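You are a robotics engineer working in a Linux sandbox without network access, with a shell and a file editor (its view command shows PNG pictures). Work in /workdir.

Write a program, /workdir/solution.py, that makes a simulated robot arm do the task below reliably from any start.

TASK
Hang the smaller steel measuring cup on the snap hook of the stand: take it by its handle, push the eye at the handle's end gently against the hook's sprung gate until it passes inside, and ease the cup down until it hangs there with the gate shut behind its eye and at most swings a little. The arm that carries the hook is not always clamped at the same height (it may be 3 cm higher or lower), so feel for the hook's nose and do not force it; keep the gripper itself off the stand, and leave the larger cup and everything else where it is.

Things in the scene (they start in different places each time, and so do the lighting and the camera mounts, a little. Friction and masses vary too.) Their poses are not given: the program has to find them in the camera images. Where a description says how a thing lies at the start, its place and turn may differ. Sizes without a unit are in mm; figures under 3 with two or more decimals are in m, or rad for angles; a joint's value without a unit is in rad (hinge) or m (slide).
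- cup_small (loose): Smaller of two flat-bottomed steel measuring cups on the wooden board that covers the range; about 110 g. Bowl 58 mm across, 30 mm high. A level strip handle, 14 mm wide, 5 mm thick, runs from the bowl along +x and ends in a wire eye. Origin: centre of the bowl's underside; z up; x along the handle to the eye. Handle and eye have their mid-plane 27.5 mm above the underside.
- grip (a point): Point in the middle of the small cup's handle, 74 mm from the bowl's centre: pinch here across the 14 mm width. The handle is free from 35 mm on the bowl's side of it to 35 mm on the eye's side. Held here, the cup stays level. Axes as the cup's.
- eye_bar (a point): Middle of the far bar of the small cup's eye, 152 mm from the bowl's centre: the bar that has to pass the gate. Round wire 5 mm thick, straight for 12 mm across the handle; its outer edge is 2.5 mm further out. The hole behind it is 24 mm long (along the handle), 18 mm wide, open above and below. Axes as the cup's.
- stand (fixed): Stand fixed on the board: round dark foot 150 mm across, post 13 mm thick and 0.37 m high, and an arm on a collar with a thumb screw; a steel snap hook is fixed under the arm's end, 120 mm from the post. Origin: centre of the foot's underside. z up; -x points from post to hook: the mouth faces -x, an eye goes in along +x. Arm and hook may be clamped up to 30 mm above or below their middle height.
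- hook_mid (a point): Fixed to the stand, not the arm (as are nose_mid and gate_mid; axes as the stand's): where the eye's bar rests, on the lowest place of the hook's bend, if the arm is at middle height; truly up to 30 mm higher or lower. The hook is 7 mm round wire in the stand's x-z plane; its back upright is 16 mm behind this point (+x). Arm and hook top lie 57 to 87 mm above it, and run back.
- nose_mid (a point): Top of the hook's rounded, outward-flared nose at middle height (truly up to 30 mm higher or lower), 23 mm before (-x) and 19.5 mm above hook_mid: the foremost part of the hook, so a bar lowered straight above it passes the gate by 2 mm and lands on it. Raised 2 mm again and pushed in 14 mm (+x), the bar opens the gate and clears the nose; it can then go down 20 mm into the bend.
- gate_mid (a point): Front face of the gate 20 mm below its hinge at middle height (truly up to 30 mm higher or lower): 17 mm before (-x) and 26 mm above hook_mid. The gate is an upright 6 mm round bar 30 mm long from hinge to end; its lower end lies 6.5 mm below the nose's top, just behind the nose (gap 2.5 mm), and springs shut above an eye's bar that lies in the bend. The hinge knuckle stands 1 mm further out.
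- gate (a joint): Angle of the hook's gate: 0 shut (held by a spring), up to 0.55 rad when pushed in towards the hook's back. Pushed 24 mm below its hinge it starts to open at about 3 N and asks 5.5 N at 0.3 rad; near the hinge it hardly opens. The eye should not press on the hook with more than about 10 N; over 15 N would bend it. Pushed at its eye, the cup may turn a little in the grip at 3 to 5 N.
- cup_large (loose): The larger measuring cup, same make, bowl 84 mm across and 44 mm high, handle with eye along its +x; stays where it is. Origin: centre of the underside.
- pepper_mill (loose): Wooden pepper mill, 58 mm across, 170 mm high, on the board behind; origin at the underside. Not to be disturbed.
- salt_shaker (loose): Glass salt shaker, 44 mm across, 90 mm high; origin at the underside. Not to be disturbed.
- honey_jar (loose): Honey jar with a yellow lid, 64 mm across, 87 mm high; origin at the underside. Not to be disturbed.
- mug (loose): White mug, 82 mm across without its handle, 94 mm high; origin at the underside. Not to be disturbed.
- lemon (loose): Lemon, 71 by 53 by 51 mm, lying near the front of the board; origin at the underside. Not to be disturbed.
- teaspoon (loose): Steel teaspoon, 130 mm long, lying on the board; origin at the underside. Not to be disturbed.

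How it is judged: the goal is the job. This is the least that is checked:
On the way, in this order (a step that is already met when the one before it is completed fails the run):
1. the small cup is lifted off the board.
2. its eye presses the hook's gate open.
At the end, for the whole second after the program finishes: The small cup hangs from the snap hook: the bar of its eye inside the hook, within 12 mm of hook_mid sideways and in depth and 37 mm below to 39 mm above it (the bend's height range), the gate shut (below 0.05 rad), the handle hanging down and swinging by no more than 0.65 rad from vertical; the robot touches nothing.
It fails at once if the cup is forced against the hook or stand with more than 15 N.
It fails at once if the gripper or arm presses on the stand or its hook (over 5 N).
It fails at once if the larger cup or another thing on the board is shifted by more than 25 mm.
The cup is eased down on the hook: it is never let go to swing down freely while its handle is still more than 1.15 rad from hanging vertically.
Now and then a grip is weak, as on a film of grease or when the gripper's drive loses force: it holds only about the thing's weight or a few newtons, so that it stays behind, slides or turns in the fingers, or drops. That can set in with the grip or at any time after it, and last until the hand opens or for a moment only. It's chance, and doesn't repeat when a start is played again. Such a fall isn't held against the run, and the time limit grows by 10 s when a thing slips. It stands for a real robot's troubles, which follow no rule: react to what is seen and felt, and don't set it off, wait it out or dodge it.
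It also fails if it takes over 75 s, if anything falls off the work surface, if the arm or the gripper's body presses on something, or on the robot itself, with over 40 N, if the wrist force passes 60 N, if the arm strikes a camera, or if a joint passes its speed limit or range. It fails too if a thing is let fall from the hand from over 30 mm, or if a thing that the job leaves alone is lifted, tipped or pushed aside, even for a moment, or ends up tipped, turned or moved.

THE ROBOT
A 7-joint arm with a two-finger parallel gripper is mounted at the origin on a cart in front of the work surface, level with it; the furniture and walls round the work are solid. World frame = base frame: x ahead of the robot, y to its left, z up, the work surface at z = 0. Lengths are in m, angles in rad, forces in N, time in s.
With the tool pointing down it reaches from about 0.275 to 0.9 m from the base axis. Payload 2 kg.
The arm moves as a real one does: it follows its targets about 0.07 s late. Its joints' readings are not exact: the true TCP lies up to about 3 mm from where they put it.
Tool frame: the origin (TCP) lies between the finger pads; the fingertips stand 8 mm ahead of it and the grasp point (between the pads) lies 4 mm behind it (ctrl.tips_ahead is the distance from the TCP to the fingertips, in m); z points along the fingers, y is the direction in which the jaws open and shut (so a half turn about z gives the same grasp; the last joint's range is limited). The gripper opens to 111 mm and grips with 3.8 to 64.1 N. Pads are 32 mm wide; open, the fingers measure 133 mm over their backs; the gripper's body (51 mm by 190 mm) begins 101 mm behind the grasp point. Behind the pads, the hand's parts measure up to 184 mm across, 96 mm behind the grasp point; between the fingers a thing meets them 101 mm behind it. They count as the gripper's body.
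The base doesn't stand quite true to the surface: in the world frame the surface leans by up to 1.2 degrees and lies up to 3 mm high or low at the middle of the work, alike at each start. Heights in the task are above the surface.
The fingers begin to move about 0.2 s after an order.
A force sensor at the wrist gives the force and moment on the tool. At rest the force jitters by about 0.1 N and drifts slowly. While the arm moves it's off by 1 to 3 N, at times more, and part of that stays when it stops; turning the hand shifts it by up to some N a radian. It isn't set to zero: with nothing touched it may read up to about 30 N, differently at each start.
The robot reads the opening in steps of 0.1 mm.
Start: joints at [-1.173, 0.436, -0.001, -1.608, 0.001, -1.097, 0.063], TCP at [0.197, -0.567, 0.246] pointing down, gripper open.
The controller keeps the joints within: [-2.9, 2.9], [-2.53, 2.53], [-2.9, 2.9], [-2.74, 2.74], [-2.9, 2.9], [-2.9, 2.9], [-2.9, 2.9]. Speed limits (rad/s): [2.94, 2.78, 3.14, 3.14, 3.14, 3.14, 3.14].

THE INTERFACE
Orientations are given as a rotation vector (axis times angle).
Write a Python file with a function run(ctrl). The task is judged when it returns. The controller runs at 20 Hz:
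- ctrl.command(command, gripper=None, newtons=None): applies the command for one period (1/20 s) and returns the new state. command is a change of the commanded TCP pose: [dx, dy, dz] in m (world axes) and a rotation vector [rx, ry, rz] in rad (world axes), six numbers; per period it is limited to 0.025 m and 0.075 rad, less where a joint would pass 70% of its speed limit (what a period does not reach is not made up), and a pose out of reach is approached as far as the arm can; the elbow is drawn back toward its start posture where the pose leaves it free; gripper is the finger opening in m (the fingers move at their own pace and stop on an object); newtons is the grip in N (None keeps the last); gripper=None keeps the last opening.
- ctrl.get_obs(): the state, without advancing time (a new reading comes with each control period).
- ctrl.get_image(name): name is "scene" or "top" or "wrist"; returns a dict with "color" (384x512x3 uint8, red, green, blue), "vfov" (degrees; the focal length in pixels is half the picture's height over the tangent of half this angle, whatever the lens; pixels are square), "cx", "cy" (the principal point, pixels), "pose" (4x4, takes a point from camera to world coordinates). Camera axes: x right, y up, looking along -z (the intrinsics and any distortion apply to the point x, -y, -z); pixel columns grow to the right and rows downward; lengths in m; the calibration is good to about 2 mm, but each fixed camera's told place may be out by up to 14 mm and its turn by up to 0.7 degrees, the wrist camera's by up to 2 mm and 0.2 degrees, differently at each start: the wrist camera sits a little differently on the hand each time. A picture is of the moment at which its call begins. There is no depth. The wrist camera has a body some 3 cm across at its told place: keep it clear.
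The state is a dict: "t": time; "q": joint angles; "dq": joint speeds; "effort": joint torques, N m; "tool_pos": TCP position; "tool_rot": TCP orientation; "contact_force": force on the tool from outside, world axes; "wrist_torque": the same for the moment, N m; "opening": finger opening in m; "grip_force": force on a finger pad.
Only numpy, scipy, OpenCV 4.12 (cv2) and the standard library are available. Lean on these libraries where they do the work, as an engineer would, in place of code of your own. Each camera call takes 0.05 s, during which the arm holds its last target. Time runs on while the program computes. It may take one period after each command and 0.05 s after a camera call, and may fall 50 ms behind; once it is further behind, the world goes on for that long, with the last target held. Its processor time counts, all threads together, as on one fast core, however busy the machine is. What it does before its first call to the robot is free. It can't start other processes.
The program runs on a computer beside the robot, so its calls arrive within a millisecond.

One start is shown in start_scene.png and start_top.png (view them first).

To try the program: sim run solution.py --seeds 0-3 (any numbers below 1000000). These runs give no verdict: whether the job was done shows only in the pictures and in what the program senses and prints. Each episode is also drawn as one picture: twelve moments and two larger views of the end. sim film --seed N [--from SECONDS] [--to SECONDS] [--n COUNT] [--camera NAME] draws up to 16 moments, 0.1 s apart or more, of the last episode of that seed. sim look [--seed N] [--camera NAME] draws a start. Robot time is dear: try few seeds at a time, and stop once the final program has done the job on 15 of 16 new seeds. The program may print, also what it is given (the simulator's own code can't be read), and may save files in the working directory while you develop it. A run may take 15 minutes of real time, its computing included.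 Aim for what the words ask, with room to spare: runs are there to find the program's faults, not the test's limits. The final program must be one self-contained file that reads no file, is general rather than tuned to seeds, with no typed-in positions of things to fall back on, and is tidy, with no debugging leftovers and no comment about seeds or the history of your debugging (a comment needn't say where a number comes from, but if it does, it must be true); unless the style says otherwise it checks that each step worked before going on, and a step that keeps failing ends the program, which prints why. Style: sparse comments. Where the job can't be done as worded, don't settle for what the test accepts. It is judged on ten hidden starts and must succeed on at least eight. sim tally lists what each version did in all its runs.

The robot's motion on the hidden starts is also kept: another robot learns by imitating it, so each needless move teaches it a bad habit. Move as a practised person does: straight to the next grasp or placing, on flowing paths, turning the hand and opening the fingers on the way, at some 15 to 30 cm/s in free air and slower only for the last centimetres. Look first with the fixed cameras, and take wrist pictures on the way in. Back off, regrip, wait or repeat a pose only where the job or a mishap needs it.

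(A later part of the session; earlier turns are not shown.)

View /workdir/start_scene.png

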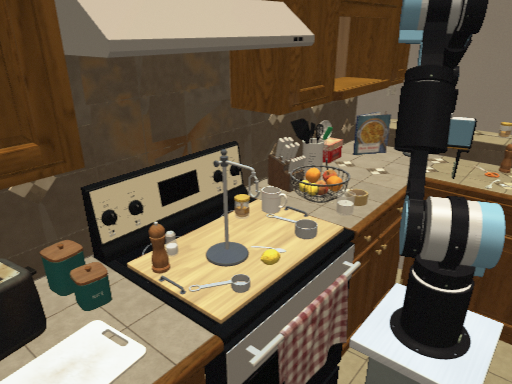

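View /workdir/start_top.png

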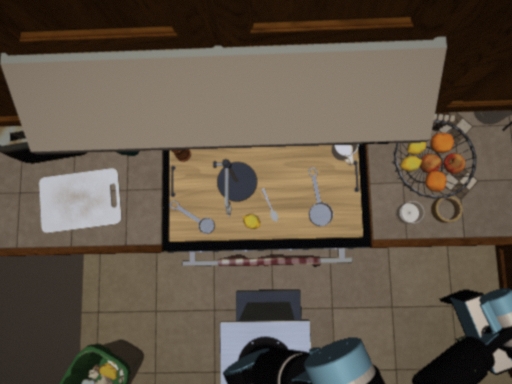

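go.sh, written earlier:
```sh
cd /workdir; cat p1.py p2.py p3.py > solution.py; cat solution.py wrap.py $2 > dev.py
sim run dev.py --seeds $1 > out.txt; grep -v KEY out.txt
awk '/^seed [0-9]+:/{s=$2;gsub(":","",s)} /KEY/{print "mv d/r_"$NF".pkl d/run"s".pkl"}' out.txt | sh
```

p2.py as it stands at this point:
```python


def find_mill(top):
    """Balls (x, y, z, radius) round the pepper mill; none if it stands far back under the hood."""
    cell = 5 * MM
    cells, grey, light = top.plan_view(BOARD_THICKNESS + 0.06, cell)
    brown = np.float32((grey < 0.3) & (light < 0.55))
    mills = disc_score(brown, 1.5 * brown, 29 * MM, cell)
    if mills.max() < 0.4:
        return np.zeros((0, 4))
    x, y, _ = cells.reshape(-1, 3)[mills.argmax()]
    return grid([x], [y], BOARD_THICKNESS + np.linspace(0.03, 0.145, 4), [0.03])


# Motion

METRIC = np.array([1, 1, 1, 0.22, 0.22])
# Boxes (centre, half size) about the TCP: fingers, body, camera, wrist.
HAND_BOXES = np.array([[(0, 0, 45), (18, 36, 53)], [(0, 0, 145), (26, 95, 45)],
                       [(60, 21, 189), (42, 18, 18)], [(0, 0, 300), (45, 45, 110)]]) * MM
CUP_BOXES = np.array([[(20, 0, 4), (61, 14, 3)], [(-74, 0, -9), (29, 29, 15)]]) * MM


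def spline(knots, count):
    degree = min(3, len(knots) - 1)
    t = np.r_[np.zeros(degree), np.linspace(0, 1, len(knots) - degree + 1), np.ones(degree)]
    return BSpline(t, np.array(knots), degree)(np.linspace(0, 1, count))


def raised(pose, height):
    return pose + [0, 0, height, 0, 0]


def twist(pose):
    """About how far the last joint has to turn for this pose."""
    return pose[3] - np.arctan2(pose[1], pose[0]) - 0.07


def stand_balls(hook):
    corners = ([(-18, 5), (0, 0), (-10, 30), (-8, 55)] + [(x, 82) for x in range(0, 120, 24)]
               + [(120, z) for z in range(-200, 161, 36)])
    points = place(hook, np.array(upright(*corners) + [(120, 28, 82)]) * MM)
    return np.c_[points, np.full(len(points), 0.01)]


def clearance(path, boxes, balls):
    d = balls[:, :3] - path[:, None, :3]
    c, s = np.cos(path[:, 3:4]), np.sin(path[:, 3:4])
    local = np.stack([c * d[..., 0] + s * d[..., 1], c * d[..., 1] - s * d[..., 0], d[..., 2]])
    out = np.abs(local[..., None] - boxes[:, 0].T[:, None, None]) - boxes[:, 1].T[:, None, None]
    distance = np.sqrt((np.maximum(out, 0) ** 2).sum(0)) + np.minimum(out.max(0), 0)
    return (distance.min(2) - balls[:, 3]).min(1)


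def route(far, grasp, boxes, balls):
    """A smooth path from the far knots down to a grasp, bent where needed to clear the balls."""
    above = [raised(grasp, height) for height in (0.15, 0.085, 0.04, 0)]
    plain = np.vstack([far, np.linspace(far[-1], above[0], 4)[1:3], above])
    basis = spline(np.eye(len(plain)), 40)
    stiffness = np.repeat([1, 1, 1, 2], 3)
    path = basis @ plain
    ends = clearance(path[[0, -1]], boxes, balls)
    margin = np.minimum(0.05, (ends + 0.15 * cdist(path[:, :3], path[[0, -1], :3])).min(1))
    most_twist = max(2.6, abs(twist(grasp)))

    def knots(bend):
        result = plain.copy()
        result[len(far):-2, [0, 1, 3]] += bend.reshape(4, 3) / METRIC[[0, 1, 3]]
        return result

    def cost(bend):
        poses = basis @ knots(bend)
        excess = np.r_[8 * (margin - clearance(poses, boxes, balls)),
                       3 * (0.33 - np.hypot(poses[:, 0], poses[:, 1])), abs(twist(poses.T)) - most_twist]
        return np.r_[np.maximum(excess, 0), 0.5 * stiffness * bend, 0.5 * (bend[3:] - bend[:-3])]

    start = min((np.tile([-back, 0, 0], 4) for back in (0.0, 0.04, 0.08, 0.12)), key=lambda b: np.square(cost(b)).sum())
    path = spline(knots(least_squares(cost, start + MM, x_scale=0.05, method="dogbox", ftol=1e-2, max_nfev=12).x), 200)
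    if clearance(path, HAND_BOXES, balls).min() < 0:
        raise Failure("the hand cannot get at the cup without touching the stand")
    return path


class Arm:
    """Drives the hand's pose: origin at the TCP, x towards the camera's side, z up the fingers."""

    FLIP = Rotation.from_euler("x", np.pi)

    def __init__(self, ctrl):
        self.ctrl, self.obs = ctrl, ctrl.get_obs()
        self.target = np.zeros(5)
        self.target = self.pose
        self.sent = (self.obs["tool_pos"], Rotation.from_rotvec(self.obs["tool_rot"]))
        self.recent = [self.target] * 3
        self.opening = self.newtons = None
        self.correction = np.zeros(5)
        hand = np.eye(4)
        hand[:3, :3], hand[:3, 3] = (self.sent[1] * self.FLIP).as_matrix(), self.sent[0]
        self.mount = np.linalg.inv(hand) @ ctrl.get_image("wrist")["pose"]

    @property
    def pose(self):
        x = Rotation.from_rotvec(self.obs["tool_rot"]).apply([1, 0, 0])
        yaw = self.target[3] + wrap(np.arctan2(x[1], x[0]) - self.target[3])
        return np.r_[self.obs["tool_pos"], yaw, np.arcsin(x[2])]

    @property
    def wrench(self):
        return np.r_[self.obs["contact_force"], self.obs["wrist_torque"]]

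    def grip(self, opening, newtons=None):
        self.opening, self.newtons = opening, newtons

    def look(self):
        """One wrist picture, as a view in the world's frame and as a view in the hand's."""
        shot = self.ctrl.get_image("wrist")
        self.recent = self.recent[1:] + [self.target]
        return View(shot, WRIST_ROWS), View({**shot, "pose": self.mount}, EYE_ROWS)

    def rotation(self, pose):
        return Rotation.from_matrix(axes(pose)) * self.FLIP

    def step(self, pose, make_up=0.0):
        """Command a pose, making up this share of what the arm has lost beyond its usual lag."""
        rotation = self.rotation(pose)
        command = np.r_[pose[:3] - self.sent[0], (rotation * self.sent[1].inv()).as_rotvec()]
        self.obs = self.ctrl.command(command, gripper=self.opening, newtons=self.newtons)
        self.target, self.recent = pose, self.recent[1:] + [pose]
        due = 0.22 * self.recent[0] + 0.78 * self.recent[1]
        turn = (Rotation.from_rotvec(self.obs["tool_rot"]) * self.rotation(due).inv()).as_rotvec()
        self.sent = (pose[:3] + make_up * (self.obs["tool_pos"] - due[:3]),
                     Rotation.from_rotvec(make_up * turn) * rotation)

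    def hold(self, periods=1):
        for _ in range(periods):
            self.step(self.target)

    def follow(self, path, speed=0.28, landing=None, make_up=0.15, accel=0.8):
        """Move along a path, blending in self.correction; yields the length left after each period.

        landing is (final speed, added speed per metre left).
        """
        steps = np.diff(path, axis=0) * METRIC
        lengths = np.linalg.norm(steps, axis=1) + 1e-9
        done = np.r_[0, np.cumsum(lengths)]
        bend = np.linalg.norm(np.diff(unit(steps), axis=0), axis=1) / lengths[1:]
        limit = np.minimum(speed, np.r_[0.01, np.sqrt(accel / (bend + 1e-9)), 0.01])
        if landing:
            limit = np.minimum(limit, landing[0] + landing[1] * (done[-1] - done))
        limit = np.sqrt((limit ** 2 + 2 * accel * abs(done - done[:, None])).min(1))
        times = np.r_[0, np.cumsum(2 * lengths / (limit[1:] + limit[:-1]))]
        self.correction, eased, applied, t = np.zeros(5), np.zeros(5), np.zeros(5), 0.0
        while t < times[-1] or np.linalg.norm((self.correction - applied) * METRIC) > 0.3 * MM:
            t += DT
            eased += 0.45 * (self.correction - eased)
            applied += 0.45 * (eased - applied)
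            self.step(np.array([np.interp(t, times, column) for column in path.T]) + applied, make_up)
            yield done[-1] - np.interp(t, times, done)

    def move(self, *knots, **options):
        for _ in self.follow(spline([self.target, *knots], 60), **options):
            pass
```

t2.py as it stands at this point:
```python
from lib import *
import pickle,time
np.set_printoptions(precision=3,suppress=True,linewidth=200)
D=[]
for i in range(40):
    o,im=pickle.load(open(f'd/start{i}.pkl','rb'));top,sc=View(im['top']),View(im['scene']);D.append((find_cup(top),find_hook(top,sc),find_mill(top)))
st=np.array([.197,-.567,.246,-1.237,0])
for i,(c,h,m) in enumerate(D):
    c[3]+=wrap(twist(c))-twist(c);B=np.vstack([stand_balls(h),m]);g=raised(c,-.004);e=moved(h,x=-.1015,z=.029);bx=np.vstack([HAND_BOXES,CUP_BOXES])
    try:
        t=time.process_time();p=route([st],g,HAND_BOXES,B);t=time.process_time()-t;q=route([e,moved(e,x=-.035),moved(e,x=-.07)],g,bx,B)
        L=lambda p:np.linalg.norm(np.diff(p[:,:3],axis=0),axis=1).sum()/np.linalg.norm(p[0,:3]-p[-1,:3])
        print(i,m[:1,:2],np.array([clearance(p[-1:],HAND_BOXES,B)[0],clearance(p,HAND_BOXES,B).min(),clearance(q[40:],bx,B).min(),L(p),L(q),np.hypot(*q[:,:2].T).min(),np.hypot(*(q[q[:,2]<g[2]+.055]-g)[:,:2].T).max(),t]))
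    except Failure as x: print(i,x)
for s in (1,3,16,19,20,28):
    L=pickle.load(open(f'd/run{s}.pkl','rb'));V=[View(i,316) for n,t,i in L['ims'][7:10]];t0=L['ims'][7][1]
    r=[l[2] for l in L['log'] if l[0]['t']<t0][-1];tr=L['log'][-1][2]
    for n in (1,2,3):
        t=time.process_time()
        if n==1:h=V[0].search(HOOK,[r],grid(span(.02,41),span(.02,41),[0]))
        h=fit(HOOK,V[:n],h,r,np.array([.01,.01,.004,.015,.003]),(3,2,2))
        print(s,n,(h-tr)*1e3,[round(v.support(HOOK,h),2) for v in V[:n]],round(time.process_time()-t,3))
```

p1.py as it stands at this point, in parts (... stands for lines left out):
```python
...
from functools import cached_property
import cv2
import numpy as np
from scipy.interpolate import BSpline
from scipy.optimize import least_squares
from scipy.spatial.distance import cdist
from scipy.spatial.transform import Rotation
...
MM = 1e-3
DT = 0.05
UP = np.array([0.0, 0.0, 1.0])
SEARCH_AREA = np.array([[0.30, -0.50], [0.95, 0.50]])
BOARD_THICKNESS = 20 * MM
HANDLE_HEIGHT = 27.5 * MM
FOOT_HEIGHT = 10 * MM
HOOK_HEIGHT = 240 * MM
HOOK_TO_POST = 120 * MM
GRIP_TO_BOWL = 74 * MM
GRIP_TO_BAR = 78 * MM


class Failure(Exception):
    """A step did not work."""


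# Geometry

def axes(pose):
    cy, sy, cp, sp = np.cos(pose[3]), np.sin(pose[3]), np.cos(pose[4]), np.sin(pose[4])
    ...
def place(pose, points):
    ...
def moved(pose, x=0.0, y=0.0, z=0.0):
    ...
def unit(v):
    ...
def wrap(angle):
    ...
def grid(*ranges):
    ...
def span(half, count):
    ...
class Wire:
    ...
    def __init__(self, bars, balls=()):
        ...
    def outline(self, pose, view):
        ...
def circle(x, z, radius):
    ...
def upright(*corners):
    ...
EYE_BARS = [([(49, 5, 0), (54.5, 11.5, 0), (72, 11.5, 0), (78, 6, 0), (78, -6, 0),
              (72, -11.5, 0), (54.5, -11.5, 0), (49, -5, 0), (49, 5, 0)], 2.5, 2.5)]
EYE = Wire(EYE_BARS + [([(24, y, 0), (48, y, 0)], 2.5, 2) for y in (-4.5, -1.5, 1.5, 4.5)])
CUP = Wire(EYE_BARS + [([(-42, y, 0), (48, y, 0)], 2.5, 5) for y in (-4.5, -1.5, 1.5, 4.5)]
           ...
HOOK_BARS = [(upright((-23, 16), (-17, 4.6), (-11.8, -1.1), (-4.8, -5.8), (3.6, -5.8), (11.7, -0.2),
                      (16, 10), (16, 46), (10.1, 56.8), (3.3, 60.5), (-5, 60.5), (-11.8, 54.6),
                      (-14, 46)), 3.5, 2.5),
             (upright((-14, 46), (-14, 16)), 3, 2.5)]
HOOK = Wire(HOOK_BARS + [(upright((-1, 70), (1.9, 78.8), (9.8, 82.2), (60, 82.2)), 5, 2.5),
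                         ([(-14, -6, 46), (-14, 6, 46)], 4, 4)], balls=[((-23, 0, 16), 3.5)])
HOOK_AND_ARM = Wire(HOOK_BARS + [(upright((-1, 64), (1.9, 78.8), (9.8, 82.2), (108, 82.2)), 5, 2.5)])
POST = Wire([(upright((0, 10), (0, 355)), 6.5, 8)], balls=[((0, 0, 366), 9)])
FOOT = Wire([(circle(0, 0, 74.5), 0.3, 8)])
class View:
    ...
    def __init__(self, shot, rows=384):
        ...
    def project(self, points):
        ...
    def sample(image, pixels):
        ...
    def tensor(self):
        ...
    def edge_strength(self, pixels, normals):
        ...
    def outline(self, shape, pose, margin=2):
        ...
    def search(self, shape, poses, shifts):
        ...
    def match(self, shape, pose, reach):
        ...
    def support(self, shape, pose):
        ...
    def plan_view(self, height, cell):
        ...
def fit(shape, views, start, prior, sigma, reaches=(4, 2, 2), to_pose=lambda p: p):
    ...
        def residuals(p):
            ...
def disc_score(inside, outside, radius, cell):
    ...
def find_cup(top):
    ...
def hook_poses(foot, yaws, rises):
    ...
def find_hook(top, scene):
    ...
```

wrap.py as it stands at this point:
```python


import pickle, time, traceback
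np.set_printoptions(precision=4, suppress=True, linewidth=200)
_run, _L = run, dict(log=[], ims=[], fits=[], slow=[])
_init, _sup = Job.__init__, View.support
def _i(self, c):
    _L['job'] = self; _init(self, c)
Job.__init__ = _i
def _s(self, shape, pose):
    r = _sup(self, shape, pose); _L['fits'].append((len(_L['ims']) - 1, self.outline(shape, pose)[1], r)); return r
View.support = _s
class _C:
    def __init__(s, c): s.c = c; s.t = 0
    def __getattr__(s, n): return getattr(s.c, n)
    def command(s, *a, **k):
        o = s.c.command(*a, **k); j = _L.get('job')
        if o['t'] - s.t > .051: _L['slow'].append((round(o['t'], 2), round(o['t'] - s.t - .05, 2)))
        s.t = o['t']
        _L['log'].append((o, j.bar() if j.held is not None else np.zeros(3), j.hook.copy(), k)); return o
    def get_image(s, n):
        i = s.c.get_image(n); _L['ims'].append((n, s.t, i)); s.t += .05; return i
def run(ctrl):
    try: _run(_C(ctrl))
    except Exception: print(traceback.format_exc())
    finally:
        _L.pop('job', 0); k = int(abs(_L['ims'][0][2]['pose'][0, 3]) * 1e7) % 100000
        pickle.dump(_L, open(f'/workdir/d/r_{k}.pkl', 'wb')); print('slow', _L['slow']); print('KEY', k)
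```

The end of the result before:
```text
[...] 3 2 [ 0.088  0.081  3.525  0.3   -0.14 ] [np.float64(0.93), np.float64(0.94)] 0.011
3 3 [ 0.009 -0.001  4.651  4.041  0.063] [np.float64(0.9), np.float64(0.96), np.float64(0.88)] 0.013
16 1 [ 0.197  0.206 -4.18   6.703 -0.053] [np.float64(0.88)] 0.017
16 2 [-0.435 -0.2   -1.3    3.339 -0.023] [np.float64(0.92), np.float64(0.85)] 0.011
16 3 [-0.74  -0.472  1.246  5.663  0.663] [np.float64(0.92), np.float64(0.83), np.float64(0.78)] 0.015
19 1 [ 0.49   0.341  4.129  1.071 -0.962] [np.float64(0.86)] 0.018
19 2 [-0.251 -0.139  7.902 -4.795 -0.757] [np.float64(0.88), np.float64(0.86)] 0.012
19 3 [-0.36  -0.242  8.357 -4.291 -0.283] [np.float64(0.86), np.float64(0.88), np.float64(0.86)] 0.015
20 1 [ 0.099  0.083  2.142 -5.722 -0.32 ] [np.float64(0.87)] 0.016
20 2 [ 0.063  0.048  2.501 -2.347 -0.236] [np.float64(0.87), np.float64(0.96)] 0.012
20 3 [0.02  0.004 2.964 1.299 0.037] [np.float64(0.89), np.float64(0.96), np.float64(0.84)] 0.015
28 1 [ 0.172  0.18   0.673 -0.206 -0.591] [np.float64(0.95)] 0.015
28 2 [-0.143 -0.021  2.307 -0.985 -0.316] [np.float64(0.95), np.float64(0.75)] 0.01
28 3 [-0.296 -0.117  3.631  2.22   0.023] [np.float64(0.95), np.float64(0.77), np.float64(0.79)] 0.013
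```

```bash
cd /workdir; cat lib.py - > ex2.py <<'E'
import pickle
def run(ctrl):
    a=Arm(ctrl);a.grip(.046);I=[]
    a.move(np.array([.5,0,.3,0,0]),np.array([.25,.45,.3,.72,0]));a.hold(6);I.append((a.pose,ctrl.get_image('scene')))
    a.move(np.array([.25,.45,.3,2.29,0]));a.hold(6);I.append((a.pose,ctrl.get_image('scene')))
    pickle.dump(I,open('/workdir/d/ex2.pkl','wb'))
E
sim run ex2.py --seeds 10 | head -3; cat > t3.py <<'E'
from lib import *
import pickle
O=[]
for p,i in pickle.load(open('d/ex2.pkl','rb')):
    v=View(i);o=cv2.resize(v.rgb[...,::-1],None,fx=3.5,fy=3.5,interpolation=cv2.INTER_CUBIC);G=grid([-1,1],[-1,1],[-1,1])
    for c,h in HAND_BOXES:
        P=((v.project(place(p,c+G*h))+.5)*3.5).astype(int)
        for a in range(8):
            for b in range(a):
                if abs(G[a]-G[b]).sum()==2: cv2.line(o,tuple(P[a]),tuple(P[b]),(0,0,255),1)
    O.append(o[:1100,550:1350])
cv2.imwrite('pics/a.png',np.hstack(O))
E
python3 t3.py
```

View /workdir/pics/a.png

```text
seed 10: ran (8.1 s)
  peaks (forces smoothed over 0.04 s; joint_speed as a share of its limit): {'wrist_N': 1.47, 'joint_speed': 0.41}
seed 10 drawn, picture: /workdir/pics/film_51_10.png
```

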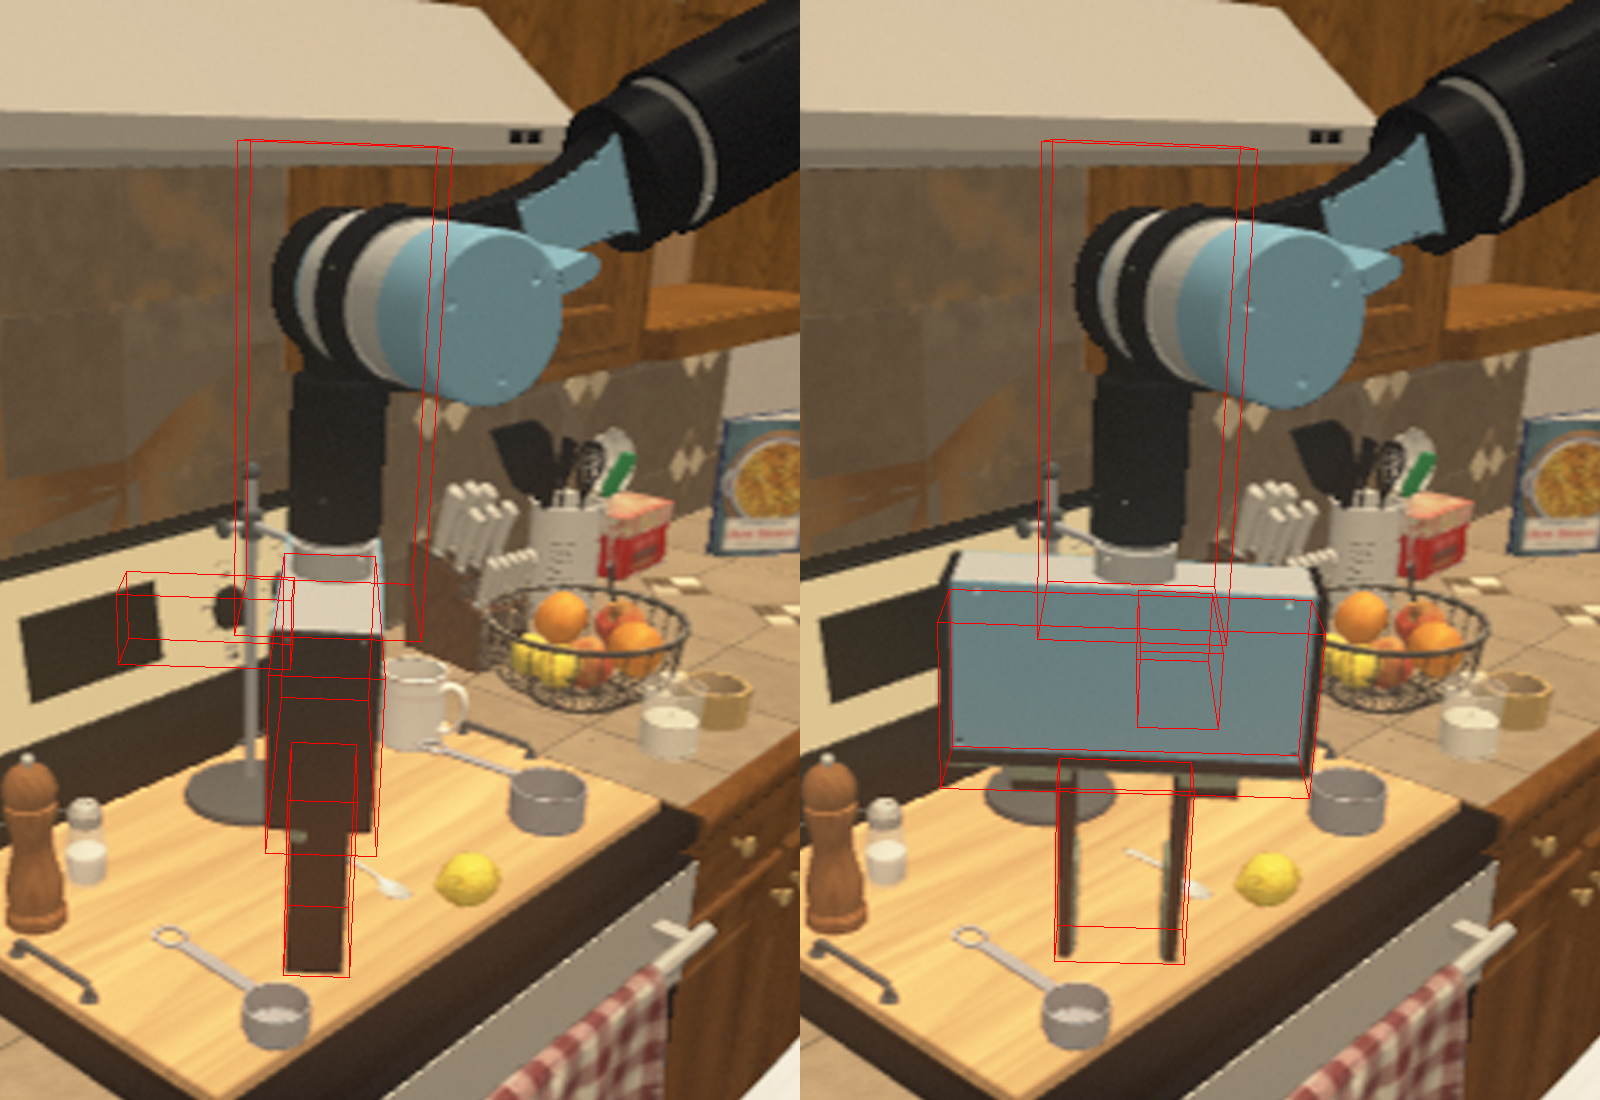

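```bash
cd /workdir; python3 - <<'E'
s=open('p2.py').read()
a=s.index('def find_mill');b=s.index('# Motion')
s=s[:a]+'''def find_mill(top, hook):
    """Balls (x, y, z, radius) round the pepper mill; none if it stands far back under the hood."""
    cell = 5 * MM
    cells, grey, light = top.plan_view(BOARD_THICKNESS + 0.06, cell)
    brown = np.float32((grey < 0.3) & (light < 0.55) & (cells[..., 0] > hook[0] - 0.05))
    mills = disc_score(brown, 1.5 * brown, 29 * MM, cell)
    if mills.max() < 0.4:
        return np.zeros((0, 4))
    x, y, _ = cells.reshape(-1, 3)[mills.argmax()]
    return grid([x], [y], BOARD_THICKNESS + np.linspace(0.03, 0.145, 4), [0.03])


'''+s[b:]
a=s.index('# Boxes');b=s.index('def spline')
s=s[:a]+'''# Boxes (centre, half size) about the TCP: fingers, body, camera, neck.
HAND_BOXES = np.array([[(0, 0, 45), (18, 36, 53)], [(0, 0, 156), (26, 95, 56)],
                       [(60, 21, 189), (42, 18, 18)], [(0, 0, 265), (24, 24, 55)]]) * MM
# The wrist's housing turns with the arm, not with the hand.
WRIST_BOXES = np.array([[(-20, 40, 0), (60, 68, 40)]]) * MM
WRIST_HEIGHT = 347 * MM
CUP_BOXES = np.array([[(20, 0, 4), (61, 14, 3)], [(-74, 0, -9), (29, 29, 15)]]) * MM
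PAD_CENTRE = 4 * MM


'''+s[b:]
a=s.index('def clearance');b=s.index('class Arm')
s=s[:a]+'''def box_distance(path, boxes, balls):
    x, y, z = (balls[:, :3] - path[:, None, :3]).transpose(2, 0, 1)
    (cy, cp), (sy, sp) = np.cos(path.T[3:, :, None]), np.sin(path.T[3:, :, None])
    x, y = cy * x + sy * y, cy * y - sy * x
    local = np.stack([cp * x + sp * z, y, cp * z - sp * x])
    out = np.abs(local[..., None] - boxes[:, 0].T[:, None, None]) - boxes[:, 1].T[:, None, None]
    distance = np.sqrt((np.maximum(out, 0) ** 2).sum(0)) + np.minimum(out.max(0), 0)
    return (distance.min(2) - balls[:, 3]).min(1)


def clearance(path, balls, cup_tilt=None):
    """The gap at each pose between the balls and the hand, with the cup if its tilt in the hand is given."""
    yaw, pitch = path.T[3:]
    wrist = path[:, :3] + WRIST_HEIGHT * np.c_[-np.cos(yaw) * np.sin(pitch), -np.sin(yaw) * np.sin(pitch), np.cos(pitch)]
    wrist = np.c_[wrist, np.arctan2(wrist[:, 1], wrist[:, 0]), np.zeros(len(path))]
    gaps = [box_distance(path, HAND_BOXES, balls), box_distance(wrist, WRIST_BOXES, balls)]
    if cup_tilt is not None:
        gaps.append(box_distance(path + [0, 0, 0, 0, cup_tilt], CUP_BOXES, balls))
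    return np.min(gaps, axis=0)


def choose_grasp(cup, balls):
    """The hand's pose on the handle, leaning only as far as it must to keep clear of the balls."""
    def merit(grasp):
        descent = np.linspace(moved(grasp, z=0.1), grasp, 6)
        return min(clearance(descent, balls).min(), 0.035) - 0.03 * abs(grasp[4])

    yaw = cup[3] + wrap(twist(cup)) - twist(cup)
    return max((moved(np.r_[cup[:3], yaw, lean], z=-PAD_CENTRE) for lean in span(0.3, 7)), key=merit)


def route(far, grasp, balls, cup_tilt=None):
    """A smooth path from the far knots down to a grasp, bent where needed to clear the balls."""
    above = [moved(grasp, z=height) for height in (0.15, 0.085, 0.04, 0)]
    plain = np.vstack([far, np.linspace(far[-1], above[0], 4)[1:3], above])
    basis = spline(np.eye(len(plain)), 40)
    path = basis @ plain
    ends = clearance(path[[0, -1]], balls, cup_tilt)
    margin = np.minimum(0.055, (ends + [0.35, 0.15] * cdist(path[:, :3], path[[0, -1], :3])).min(1))
    most_twist = max(2.6, abs(twist(grasp)))
    stiffness = np.repeat([0.5, 0.5, 0.5, 1.0], 3)

    def knots(bend):
        result = plain.copy()
        result[len(far):-2, [0, 1, 3]] += bend.reshape(4, 3) / METRIC[[0, 1, 3]]
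        return result

    def cost(bend):
        poses = basis @ knots(bend)
        excess = np.r_[8 * (margin - clearance(poses, balls, cup_tilt)),
                       3 * (0.33 - np.hypot(poses[:, 0], poses[:, 1])), abs(twist(poses.T)) - most_twist]
        return np.r_[np.maximum(excess, 0), stiffness * bend, 0.5 * (bend[3:] - bend[:-3])]

    guesses = (np.tile([-back, 0, 0], 4) + MM for back in (0.0, 0.04, 0.08, 0.12))
    start = min(guesses, key=lambda bend: np.square(cost(bend)).sum())
    path = spline(knots(least_squares(cost, start, x_scale=0.05, ftol=1e-2, max_nfev=14).x), 200)
    if clearance(path, balls).min() < 0:
        raise Failure("the hand cannot get at the cup without touching the stand")
    return path


'''+s[b:]
open('p2.py','w').write(s)
E
cat p1.py p2.py > lib.py; cat > t2.py <<'E'
from lib import *
import pickle,time
np.set_printoptions(precision=3,suppress=True,linewidth=200)
st=np.array([.197,-.567,.246,-1.237,0])
for i in range(40):
    o,im=pickle.load(open(f'd/start{i}.pkl','rb'));top,sc=View(im['top']),View(im['scene']);c,h=find_cup(top),find_hook(top,sc);m=find_mill(top,h)
    B=np.vstack([stand_balls(h),m]);g=choose_grasp(c,B);e=moved(h,x=-.1015,z=.027+.078*min(g[4],0));e[4]=max(g[4],0)
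    try:
        t=time.process_time();p=route([st],g,B);t=time.process_time()-t;q=route([e,moved(e,x=-.035),moved(e,x=-.07)],g,B,-g[4])
        L=lambda p:np.linalg.norm(np.diff(p[:,:3],axis=0),axis=1).sum()/np.linalg.norm(p[0,:3]-p[-1,:3])
        print(i,np.array([g[4],clearance(p[-1:],B)[0],clearance(p,B).min(),clearance(q[np.linalg.norm((q-e)[:,:3],axis=1)>.05],B,-g[4]).min(),L(p),L(q),np.hypot(*q[:,:2].T).min(),np.hypot(*(q[q[:,2]<g[2]+.055]-g)[:,:2].T).max(),t]),m[:1,:2])
    except Failure as x: print(i,x)
E
OPENBLAS_NUM_THREADS=1 python3 t2.py
```

```text
0 [0.    0.053 0.05  0.02  1.139 1.317 0.499 0.008 0.025] [[0.745 0.275]]
1 [0.    0.198 0.198 0.047 1.171 1.322 0.424 0.    0.014] [[0.69 0.29]]
2 [-0.3    0.025  0.025  0.025  1.157  1.737  0.403  0.017  0.025] [[0.76 0.25]]
3 [0.    0.065 0.052 0.044 1.121 1.33  0.366 0.006 0.042] [[0.715 0.245]]
4 [0.    0.091 0.065 0.047 1.118 1.269 0.472 0.    0.014] []
5 [0.    0.051 0.051 0.025 1.12  1.337 0.494 0.006 0.046] [[0.745 0.27 ]]
6 [0.    0.059 0.059 0.04  1.176 1.316 0.441 0.    0.015] [[0.72 0.26]]
7 [0.    0.155 0.155 0.042 1.162 1.365 0.459 0.    0.012] []
8 [0.    0.086 0.066 0.046 1.11  1.298 0.461 0.    0.014] [[0.755 0.245]]
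9 [0.    0.119 0.119 0.047 1.16  1.278 0.502 0.    0.013] [[0.67 0.27]]
10 [0.    0.077 0.077 0.047 1.109 1.29  0.498 0.    0.013] [[0.735 0.28 ]]
11 [0.    0.05  0.05  0.026 1.225 1.606 0.371 0.02  0.037] [[0.68 0.25]]
12 [0.    0.173 0.173 0.046 1.186 1.338 0.447 0.    0.014] [[0.74 0.26]]
13 [0.    0.229 0.091 0.047 1.106 1.329 0.471 0.    0.012] []
14 [0.    0.077 0.077 0.047 1.153 1.296 0.474 0.    0.013] [[0.685 0.265]]
15 [0.    0.07  0.07  0.047 1.109 1.297 0.461 0.    0.015] [[0.725 0.295]]
16 [0.    0.074 0.074 0.04  1.169 1.418 0.44  0.001 0.015] [[0.695 0.245]]
17 [0.    0.058 0.058 0.039 1.175 1.443 0.377 0.001 0.014] [[0.72 0.28]]
18 [0.    0.223 0.223 0.045 1.173 1.285 0.466 0.    0.014] [[0.75  0.275]]
19 [0.    0.347 0.347 0.045 1.19  1.26  0.428 0.    0.013] [[0.75 0.28]]
20 [0.    0.036 0.036 0.03  1.164 1.29  0.452 0.009 0.03 ] [[0.72  0.265]]
21 [0.    0.196 0.064 0.046 1.101 1.268 0.409 0.    0.013] [[0.74  0.265]]
22 [0.    0.039 0.039 0.039 1.163 1.32  0.465 0.    0.013] [[0.725 0.28 ]]
23 [0.    0.22  0.22  0.045 1.168 1.299 0.454 0.    0.014] [[0.735 0.27 ]]
24 [0.3   0.024 0.024 0.024 1.199 1.495 0.414 0.025 0.03 ] [[0.705 0.275]]
25 [0.    0.048 0.048 0.043 1.112 1.442 0.423 0.    0.014] [[0.69  0.245]]
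26 [0.    0.089 0.089 0.047 1.174 1.336 0.409 0.    0.015] [[0.715 0.27 ]]
27 [0.    0.087 0.087 0.033 1.164 1.341 0.411 0.    0.013] [[0.705 0.26 ]]
28 [-0.1    0.05   0.045  0.03   1.254  1.73   0.454  0.03   0.041] [[0.75  0.285]]
29 [0.    0.081 0.058 0.047 1.115 1.365 0.389 0.    0.014] [[0.71  0.265]]
30 [0.    0.054 0.054 0.046 1.121 1.304 0.436 0.001 0.024] [[0.645 0.205]]
31 [0.3   0.051 0.051 0.041 1.101 1.282 0.51  0.021 0.029] [[0.745 0.275]]
32 [0.    0.091 0.08  0.047 1.107 1.28  0.431 0.    0.016] [[0.705 0.3  ]]
33 [-0.2    0.044  0.044  0.031  1.191  1.534  0.465  0.019  0.052] [[0.705 0.235]]
34 [0.    0.109 0.109 0.047 1.179 1.326 0.429 0.    0.014] [[0.725 0.285]]
35 [0.    0.201 0.201 0.047 1.18  1.321 0.423 0.    0.013] [[0.705 0.265]]
36 [0.    0.195 0.195 0.047 1.179 1.303 0.439 0.    0.014] [[0.695 0.245]]
37 [0.    0.087 0.055 0.046 1.116 1.354 0.423 0.    0.027] [[0.705 0.26 ]]
38 [0.    0.087 0.087 0.046 1.189 1.298 0.396 0.    0.012] [[0.76 0.27]]
39 [0.    0.274 0.274 0.046 1.2   1.267 0.411 0.    0.013] [[0.745 0.275]]
```

```bash
cd /workdir; python3 - <<'E'
s=open('p2.py').read()
s=s.replace('''    @property
    def wrench(self):
        return np.r_[self.obs["contact_force"], self.obs["wrist_torque"]]
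''','''    @property
    def force(self):
        return self.obs["contact_force"] - self.zero

    @property
    def empty(self):
        return self.obs["opening"] < 3 * MM

    def tare(self):
        readings = []
        for _ in range(2):
            self.hold()
            readings.append(self.obs["contact_force"])
        self.zero = np.mean(readings, axis=0)
''')
s=s.replace('''        self.correction = np.zeros(5)
        hand''','''        self.correction, self.zero = np.zeros(5), self.obs["contact_force"]
        hand''')
s=s.replace('''    def look(self):''','''    def let_go(self):
        self.grip(OPEN, FIRM)
        for _ in range(30):
            self.hold()
            if self.obs["opening"] > 0.65 * OPEN:
                return
        raise Failure("the fingers do not open")

    def look(self):'''.replace("self.grip(OPEN, FIRM)","self.grip(OPEN)"))
s=s.replace('''    def follow(''','''    def brake(self):
        stride = self.recent[-1] - self.recent[-2]
        for share in (0.7, 0.4, 0.15):
            self.step(self.target + share * stride)

    def follow(''')
s=s.replace('''PAD_CENTRE = 4 * MM
''','''PAD_CENTRE = 4 * MM
OPEN = 46 * MM
FIRM, EASY, LIGHT = 50.0, 20.0, 7.0
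# Picture rows above the gripper's body, and above the fingertips.
WRIST_ROWS, EYE_ROWS = 316, 215
''')
open('p2.py','w').write(s)
s=open('p1.py').read()
s=s.replace('"""A step did not work."""','"""The job cannot be finished."""')
open('p1.py','w').write(s)
E
cat > p3.py <<'E'


# The job

# Places (x, z) of the eye's bar in the hook's plane.
OVER_NOSE = np.array([-23.5, 30]) * MM
ON_NOSE = np.array([-23, 21.7]) * MM
THROUGH_GATE = np.array([(-23, 24.5), (-19, 24.5), (-10.5, 24.5), (-8.5, 20), (-8.5, 9), (-3, 3), (0, 1)]) * MM
# The hand pitches only this far; the handle pivots between the pads for the rest of the way.
HAND_PITCH, HANGING_PITCH = 0.55, 1.47
GRIP_TO_HEEL = np.array([-103 * MM, 0, -HANDLE_HEIGHT])
UPSIDE_DOWN_DROP = 25 * MM
MOST_SETBACKS = 5


class Job:
    """Each step returns the step to take next, or None once the cup hangs."""

    def __init__(self, ctrl):
        self.ctrl = ctrl
        top = View(ctrl.get_image("top"))
        self.cup = find_cup(top)
        self.hook = find_hook(top, View(ctrl.get_image("scene")))
        self.mill = find_mill(top, self.hook)
        self.arm = Arm(ctrl)
        self.top_error = None
        self.grasp = None
        self.held = None  # the cup's pose in the hand's frame
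        self.setbacks = 0

    def setback(self, why, next_step):
        self.setbacks += 1
        if self.setbacks > MOST_SETBACKS:
            raise Failure(f"{why}, after {MOST_SETBACKS} earlier setbacks")
        print(f"{self.arm.obs['t']:.1f} s: {why}")
        return next_step

    def obstacles(self):
        return np.vstack([stand_balls(self.hook), self.mill])

    def hand_for(self, bar, swing=0.0):
        """The hand's pose that has the eye's bar at this place, with this share of the swing down done."""
        tilt = self.held[4] + swing * (HANGING_PITCH - HAND_PITCH - self.held[4])
        pitch = (1 - swing) * max(self.grasp[4], 0) + swing * HAND_PITCH
        hand = np.r_[place(self.hook, [bar[0], 0, bar[1]]), self.hook[3], pitch]
        return moved(hand, *-place(np.r_[self.held[:4], tilt], [GRIP_TO_BAR, 0, 0]))

    def bar(self):
        """Where the eye's bar is, in the hook's frame."""
        return (place(self.arm.pose, place(self.held, [GRIP_TO_BAR, 0, 0])) - self.hook[:3]) @ axes(self.hook)

    def hook_force(self):
        return self.arm.force @ axes(self.hook)

    def see_eye(self, view, most_turn=0.3, least_support=0.7):
        """Measure the cup's pose in the hand; false if it is gone or has turned too far."""
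        sigma = np.array([0.003, 0.003, 0.0003, 0.01, 0.005])
        held = fit(EYE, [view], self.held, self.held, sigma, (3, 2))
        if view.support(EYE, held) < least_support + 0.15:
            turned = [self.held + [0, 0, 0, 0, turn] for turn in np.arange(-0.1, 0.51, 0.05)]
            held = view.search(EYE, turned, grid(span(0.01, 21), span(0.003, 7), [0]))
            held = fit(EYE, [view], held, held, sigma, (2, 2))
        if view.support(EYE, held) < least_support or abs(held[4] + self.grasp[4]) > most_turn:
            return False
        self.held = held
        return True

    def see_cup(self, views, yaws=(0,), drops=(0,)):
        """Add a wrist picture to the views, and refine the cup's pose, if the cup shows in it."""
        view, start = self.arm.look()[0], self.cup
        if not views:
            poses = [self.cup + [0, 0, -drop, yaw, 0] for drop, yaw in grid(drops, yaws)]
            start = view.search(CUP, poses, grid(span(0.044, 45), span(0.044, 45), [0]))
        cup = fit(CUP, views + [view], start, start, np.array([0.02, 0.02, 0.001, 0.05, 0.002]))
        if view.support(CUP, cup) > 0.55:
            views.append(view)
            self.cup = cup

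    def see_hook(self, views, view):
        start = self.hook
        if not views:
            start = view.search(HOOK, [start], grid(span(0.02, 41), span(0.02, 41), [0]))
        hook = fit(HOOK, views + [view], start, start, np.array([0.01, 0.01, 0.002, 0.008, 0.002]), (3, 2, 2))
        if view.support(HOOK, hook) > 0.55:
            views.append(view)
            self.hook = hook

    def pick(self):
        arm, rough, fallen = self.arm, self.cup, self.top_error is not None
        grasp = choose_grasp(rough, self.obstacles())
        path = route([arm.target], grasp, self.obstacles())
        views, looks = [], [0.21, 0.12, 0.05]
        arm.grip(OPEN)
        for left in arm.follow(path, landing=(0.01 if fallen else 0.03, 2.5)):
            if looks and left < looks[0]:
                looks.pop(0)
                self.see_cup(views, drops=(0, UPSIDE_DOWN_DROP) if fallen else (0,))
                arm.zero = arm.obs["contact_force"]
                arm.correction = (self.cup - rough) * [1, 1, 1, 1, 0]
                if arm.correction[2] < -0.6 * UPSIDE_DOWN_DROP:
                    # The handle lies on the board, so only the fingertips can have it.
                    arm.correction[2] += 10 * MM
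                if not looks and not views:
                    return self.setback("the wrist camera does not see the cup", self.look_again)
            elif not looks and arm.force[2] > 8:
                arm.step(raised(arm.pose, 0.5 * MM))
                if left > 5 * MM:
                    return self.setback("a finger came down on something", self.look_again)
                break
        if not fallen:
            self.top_error = (self.cup - rough)[:2]
            self.hook[:2] += self.top_error
            self.mill[:, :2] += self.top_error
        return self.close

    def close(self):
        arm = self.arm
        arm.grip(0.0, FIRM)
        for _ in range(16):
            arm.hold()
            if arm.obs["grip_force"] > 0.8 * FIRM:
                break
        if abs(arm.obs["opening"] - 14 * MM) > 3 * MM or arm.obs["grip_force"] < 0.5 * FIRM:
            return self.setback("the fingers have no firm hold on the handle", self.regrip)
        self.grasp = arm.target
        self.held = np.r_[(self.cup - arm.pose)[:3] @ axes(arm.pose) * [1, 0, 1], 0, -self.grasp[4]]
        return self.carry

    def carry(self):
        goal = self.hand_for(OVER_NOSE)
        lead_in = [self.hand_for(OVER_NOSE + [-back, 4 * MM]) for back in (0.035, 0.07)]
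        path = route([goal, *lead_in], self.grasp, self.obstacles(), self.held[4])
        return self.approach(path[::-1], lifting=True)

    def approach(self, path=None, lifting=False):
        """Bring the eye's bar over the nose, measuring both on the way."""
        arm, goal = self.arm, self.hand_for(OVER_NOSE)
        views, looks = [], [0.036, 0.02, 0.008]
        for left in arm.follow(spline([arm.target, goal], 60) if path is None else path, landing=(0.015, 2.0)):
            if arm.empty or arm.obs["grip_force"] < 0.3 * FIRM:
                arm.brake()
                return self.setback("the grip gave way", self.check_hold)
            if lifting and arm.pose[2] > self.grasp[2] + 0.016:
                lifting = False
                if not self.see_eye(arm.look()[1], most_turn=0.11):
                    return self.setback("the cup did not come up with the hand", self.set_down)
            elif looks and left < looks[0]:
                looks.pop(0)
                view, own_view = arm.look()
                if not self.see_eye(own_view):
                    return self.setback("the cup slipped in the fingers", self.set_down)
                self.see_hook(views, view)
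                if len(looks) < 2 and not views:
                    return self.setback("the wrist camera does not see the hook", self.seek_hook)
                arm.correction = self.hand_for(OVER_NOSE) - goal
        return self.feel_nose

    def feel_nose(self):
        arm = self.arm
        arm.tare()
        path = spline([arm.target, self.hand_for(ON_NOSE - [0, 14 * MM])], 40)
        last = 0.0
        for _ in arm.follow(path, speed=0.012, make_up=0):
            if arm.empty or np.linalg.norm(arm.force[:2]) > 5:
                break
            if arm.force[2] > 1.6 and arm.force[2] + last > 2.4:
                self.hook[2] += self.bar()[2] - ON_NOSE[1]
                return self.push_through
            last = arm.force[2]
        return self.setback("the eye did not land on the hook's nose", self.withdraw)

    def push_through(self):
        arm, pressed = self.arm, False
        path = spline([arm.target] + [self.hand_for(bar) for bar in THROUGH_GATE], 60)
        for left in arm.follow(path, speed=0.03, make_up=0):
            pressed |= self.hook_force()[0] < -2.2
            if left < 8 * MM and arm.force[2] > 2.5:
                break
            if arm.empty or np.linalg.norm(arm.force) > 9:
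                return self.setback("the eye did not pass the gate", self.withdraw)
        sprung_shut = pressed and self.hook_force()[0] > -2.5
        if not (sprung_shut and self.see_eye(arm.look()[1], 0.45, 0.45) and self.bar()[0] > -10 * MM):
            return self.setback("the gate has not clearly shut behind the eye", self.withdraw)
        return self.ease_down

    def ease_down(self):
        """Swing the cup down round its bar, yielding to any pull or push along the handle."""
        arm, give = self.arm, 0.0
        shares = np.linspace(0, 1, 80)
        path = np.array([self.hand_for((0, 0), share) for share in shares])
        path += np.clip(1 - 6 * shares, 0, 1)[:, None] * (arm.target - path[0])
        for _ in arm.follow(path, speed=0.08, accel=0.12, make_up=0):
            if arm.empty:
                print("The handle slid out of the fingers on the way down.")
                break
            along = unit(self.hook[:3] - arm.pose[:3])
            arm.grip(0.0, EASY + (LIGHT - EASY) * max(along[2], 0))
            pull = arm.force @ along
            give = np.clip(give + 0.1 * MM * (pull - np.clip(pull, -2, 3)), -8 * MM, 8 * MM)
            arm.correction = np.r_[give * along, 0, 0]
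        return self.release

    def release(self):
        arm = self.arm
        arm.let_go()
        arm.move(moved(arm.target, x=-0.03, z=0.045), speed=0.15)
        for _ in range(10):
            if self.see_hanging():
                return None
            arm.hold(2)
        return self.setback("the cup is not to be seen on the hook", self.look_again)

    def see_hanging(self):
        view = self.arm.look()[0]
        poses = [moved(self.hook + [0, 0, 0, 0, HANGING_PITCH + swing], x=-GRIP_TO_BAR) for swing in span(0.3, 13)]
        cup = view.search(CUP, poses, grid(span(0.004, 9), span(0.004, 9), [0]))
        cup = fit(CUP, [view], cup, cup, np.array([0.002, 0.002, 0.002, 0.1, 0.02]), (3, 2))
        return view.support(CUP, cup) > 0.5

    # Recovery

    def check_hold(self):
        arm = self.arm
        if arm.obs["grip_force"] < 0.5 * FIRM or not self.see_eye(arm.look()[1]):
            return self.set_down
        lead_in = [self.hand_for(OVER_NOSE - [back, 0]) for back in (0.1, 0.05, 0)]
        path = spline([arm.target, *lead_in], 100)
        if arm.target[2] < self.grasp[2] + 0.1 or clearance(path[:60], self.obstacles(), self.held[4]).min() < 0.02:
            return self.set_down
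        return self.approach(path)

    def seek_hook(self):
        """Look from higher up, where more of the stand is in the picture."""
        self.arm.move(self.hand_for(OVER_NOSE + [-0.03, 0.06]))
        view = self.arm.look()[0]
        self.hook = view.search(HOOK, [self.hook], grid(span(0.036, 49), span(0.036, 49), span(0.03, 5)))
        self.arm.move(self.hand_for(OVER_NOSE + [-0.045, 0.02]), self.hand_for(OVER_NOSE - [0.045, 0]))
        return self.approach

    def withdraw(self):
        """Back out the way the eye went in; if the hook holds it back, it is inside after all."""
        arm = self.arm
        if arm.empty:
            return self.release
        way = [(self.bar()[0] - 8 * MM, OVER_NOSE[1]), OVER_NOSE, OVER_NOSE - [0.045, 0]]
        for _ in arm.follow(spline([arm.pose] + [self.hand_for(bar) for bar in way], 60), speed=0.025, make_up=0):
            force = self.hook_force()
            if force[0] > 2.5 and np.linalg.norm(force) > 3.5:
                arm.move(self.hand_for(THROUGH_GATE[-1]), speed=0.03, make_up=0)
                return self.ease_down
            if np.linalg.norm(force) > 12:
                raise Failure("the eye is jammed in the hook")
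        firm = arm.obs["grip_force"] > 0.5 * FIRM and self.see_eye(arm.look()[1], most_turn=0.15)
        return self.approach if firm else self.set_down

    def set_down(self):
        """Put the cup back; one that dangles is stood on the far edge of its bowl and laid over."""
        arm, lay = self.arm, None
        if arm.target[2] > self.grasp[2] + 0.07:
            lay = max((self.laying_path(shift) for shift in (0, 0.03, 0.06)),
                      key=lambda path: min(clearance(path, self.obstacles()).min(), 0.012))
            for _ in arm.follow(route([arm.target], lay[0], self.obstacles(), 1.3, rise=0.04), speed=0.22):
                if arm.empty:
                    arm.brake()
                    break
        if arm.empty:
            return self.look_again
        arm.grip(0.0, LIGHT)
        arm.tare()
        for _ in arm.follow(spline([arm.target, self.grasp], 40) if lay is None else lay, speed=0.06, make_up=0):
            arm.correction[2] = np.clip(arm.correction[2] + 0.25 * MM * (arm.force[2] - 4), 0, 0.05)
        return self.regrip

    def laying_path(self, shift):
        level = np.r_[self.cup[:3], self.grasp[3], 0]
        heel = moved(level, *GRIP_TO_HEEL + [shift, 0, 0])
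        grips = [place(heel + [0, 0, 0, 0, tilt], -GRIP_TO_HEEL) for tilt in np.linspace(1.3, 0, 10)]
        grips.insert(0, grips[0] + 0.04 * UP)
        return spline([self.grasp + np.r_[grip - level[:3], 0, 0] for grip in grips], 80)

    def regrip(self):
        arm, views = self.arm, []
        arm.let_go()
        arm.hold(3)
        self.see_cup(views, yaws=span(0.1, 5))
        offset = (self.cup - arm.pose)[:3] @ axes(arm.pose)
        if not views or abs(offset[1]) > 14 * MM:
            return self.look_again
        yaw = arm.target[3] + wrap(self.cup[3] - arm.target[3])
        grasp = moved(np.r_[self.cup[:3], yaw, arm.target[4]], z=-PAD_CENTRE)
        grasp[2] = max(grasp[2], min(arm.target[2], BOARD_THICKNESS + 15 * MM))
        arm.move(grasp, speed=0.1)
        return self.close

    def look_again(self):
        """Take the hand out of the top camera's way and find the cup afresh."""
        arm = self.arm
        arm.let_go()
        aside = np.r_[0.34 * unit(arm.target[:2]), 0.25, arm.target[3] - twist(arm.target), 0]
        rise = np.clip(0.2 - arm.target[2], 0.01, 0.15)
        for _ in arm.follow(route([aside], arm.target, self.obstacles(), rise=rise)[::-1]):
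            pass
        self.cup = find_cup(View(self.ctrl.get_image("top")))
        if self.top_error is not None:
            self.cup[:2] += self.top_error
        return self.pick


def run(ctrl):
    try:
        step = Job(ctrl).pick
        while step:
            step = step()
        print("The cup hangs on the hook.")
    except Failure as failure:
        print(f"Stopped: {failure}.")
E
python3 - <<'E'
s=open('p2.py').read()
s=s.replace("def route(far, grasp, balls, cup_tilt=None):","def route(far, grasp, balls, cup_tilt=None, rise=0.15):").replace("moved(grasp, z=height) for height in (0.15, 0.085, 0.04, 0)","moved(grasp, z=share * rise) for share in (1, 0.57, 0.27, 0)")
open('p2.py','w').write(s)
s=open('wrap.py').read()
s=s.replace("class _C:",'''def _w(n):
    f = getattr(Job, n)
    def g(self, *a, **k):
        _L['step'] = (n, self.arm.obs['t']); h = self.hook.copy(); i = len(_L['fits']); m = len(_L['log']); r = f(self, *a, **k)
        F = max([np.linalg.norm(l[0]['contact_force'] - self.arm.zero) for l in _L['log'][m:]] + [0])
        print('%-12s %.2f F%.1f' % (n, self.arm.obs['t'], F), 'dh', ((self.hook - h)[:3] * 1e3).round(1), 'held', None if self.held is None else (self.held * 1e3).round(1), [round(float(x[2]), 2) for x in _L['fits'][i:]]); return r
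    setattr(Job, n, g)
for _n in 'pick carry feel_nose push_through ease_down release check_hold seek_hook withdraw set_down regrip look_again'.split(): _w(_n)
def _inject(k, t): return k
class _C:''').replace("o = s.c.command(*a, **k)","o = s.c.command(*a, **_inject(k, s.t))").replace("r = _sup(self, shape, pose);","r = _sup(self, shape, pose); pose[4] > 1 and print('hang pitch', pose[4].round(2));")
open('wrap.py','w').write(s)
E
bash go.sh 2,24,31,33
```

```text
seed 2: ran (14.97 s, 0.12 s of it while the program computed)
  peaks (forces smoothed over 0.04 s; joint_speed as a share of its limit): {'wrist_N': 5.92, 'joint_speed': 0.26}
  printed:
    pick         3.77 F3.3 dh [-12.6  -0.4   0. ] held None [0.78, 0.65, 0.96]
    carry        7.47 F3.1 dh [ 5.6 -0.7  7.2] held [  0.5  -0.9   4.4  -5.7 302.8] [1.0, 1.0, 0.98, 0.98, 0.97, 0.97, 0.97, 0.77, 0.98, 0.98, 0.72]
    feel_nose    8.37 F2.9 dh [ 0.   0.  -0.6] held [  0.5  -0.9   4.4  -5.7 302.8] []
    push_through 9.77 F5.7 dh [0. 0. 0.] held [  0.5  -0.9   4.4  -6.9 303.2] [0.77, 0.77]
    ease_down    12.77 F7.1 dh [0. 0. 0.] held [  0.5  -0.9   4.4  -6.9 303.2] []
    hang pitch 1.47
    release      13.62 F3.3 dh [0. 0. 0.] held [  0.5  -0.9   4.4  -6.9 303.2] [0.65]
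    The cup hangs on the hook.
    slow [(0.32, 0.12)]
seed 24: ran (16.65 s, 0.1 s of it while the program computed)
  peaks (forces smoothed over 0.04 s; joint_speed as a share of its limit): {'wrist_N': 5.06, 'joint_speed': 0.53}
  printed:
    pick         4.90 F4.6 dh [ 10.7 -12.3   0. ] held None [0.56, 0.71, 0.99]
    carry        9.45 F4.6 dh [ 3.5  0.4 -0.9] held [   0.2    0.9    4.2    1.1 -297.8] [0.99, 0.99, 1.0, 1.0, 0.79, 1.0, 1.0, 0.76, 1.0, 1.0, 0.72]
    feel_nose    10.85 F2.8 dh [ 0.   0.  -6.5] held [   0.2    0.9    4.2    1.1 -297.8] []
    push_through 12.25 F5.7 dh [0. 0. 0.] held [   0.1    0.9    4.2   -0.2 -297.8] [0.91, 0.91]
    ease_down    14.45 F4.7 dh [0. 0. 0.] held [   0.1    0.9    4.2   -0.2 -297.8] []
    hang pitch 1.46
    release      15.30 F1.9 dh [0. 0. 0.] held [   0.1    0.9    4.2   -0.2 -297.8] [0.71]
    The cup hangs on the hook.
    slow [(0.3, 0.1)]
seed 31: ran (13.92 s, 0.12 s of it while the program computed)
  peaks (forces smoothed over 0.04 s; joint_speed as a share of its limit): {'wrist_N': 5.5, 'joint_speed': 0.44}
  printed:
    pick         3.82 F4.4 dh [-8.9 -5.1  0. ] held None [0.81, 0.87, 0.85]
    carry        7.02 F3.0 dh [ 3.4 -0.2  2.9] held [  -1.6   -2.5    3.4   -9.5 -254.1] [0.33, 0.88, 0.89, 0.89, 0.72, 0.87, 0.87, 0.57, 0.88, 0.88, 0.59]
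    feel_nose    8.17 F2.7 dh [ 0.   0.  -3.6] held [  -1.6   -2.5    3.4   -9.5 -254.1] []
    push_through 9.57 F5.9 dh [0. 0. 0.] held [  -1.4   -2.4    3.4  -10.6 -254.2] [0.79, 0.79]
    ease_down    11.72 F3.9 dh [0. 0. 0.] held [  -1.4   -2.4    3.4  -10.6 -254.2] []
    hang pitch 1.42
    release      12.57 F2.0 dh [0. 0. 0.] held [  -1.4   -2.4    3.4  -10.6 -254.2] [0.82]
    The cup hangs on the hook.
    slow [(0.32, 0.12)]
seed 33: ran (16.34 s, 0.14 s of it while the program computed)
  peaks (forces smoothed over 0.04 s; joint_speed as a share of its limit): {'wrist_N': 5.82, 'joint_speed': 0.28}
  printed:
    pick         5.44 F4.5 dh [4.3 5.7 0. ] held None [0.95, 0.71, 0.74]
    carry        9.19 F3.4 dh [ 5.2 -3.6  4. ] held [ -1.2  -0.9   3.7  -3.  197.5] [1.0, 1.0, 1.0, 1.0, 0.9, 1.0, 1.0, 0.76, 1.0, 1.0, 0.74]
    feel_nose    10.19 F3.1 dh [ 0.   0.  -1.6] held [ -1.2  -0.9   3.7  -3.  197.5] []
    push_through 11.59 F5.2 dh [0. 0. 0.] held [ -1.2  -1.    3.7  -2.4 197.5] [0.73, 0.73]
    ease_down    14.14 F4.4 dh [0. 0. 0.] held [ -1.2  -1.    3.7  -2.4 197.5] []
    hang pitch 1.48
    release      14.99 F6.6 dh [0. 0. 0.] held [ -1.2  -1.    3.7  -2.4 197.5] [0.63]
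    The cup hangs on the hook.
    slow [(0.34, 0.14)]
seed 2 drawn, picture: /workdir/pics/film_55_2.png
seed 24 drawn, picture: /workdir/pics/film_55_24.png
seed 31 drawn, picture: /workdir/pics/film_55_31.png
seed 33 drawn, picture: /workdir/pics/film_55_33.png
4 run
```

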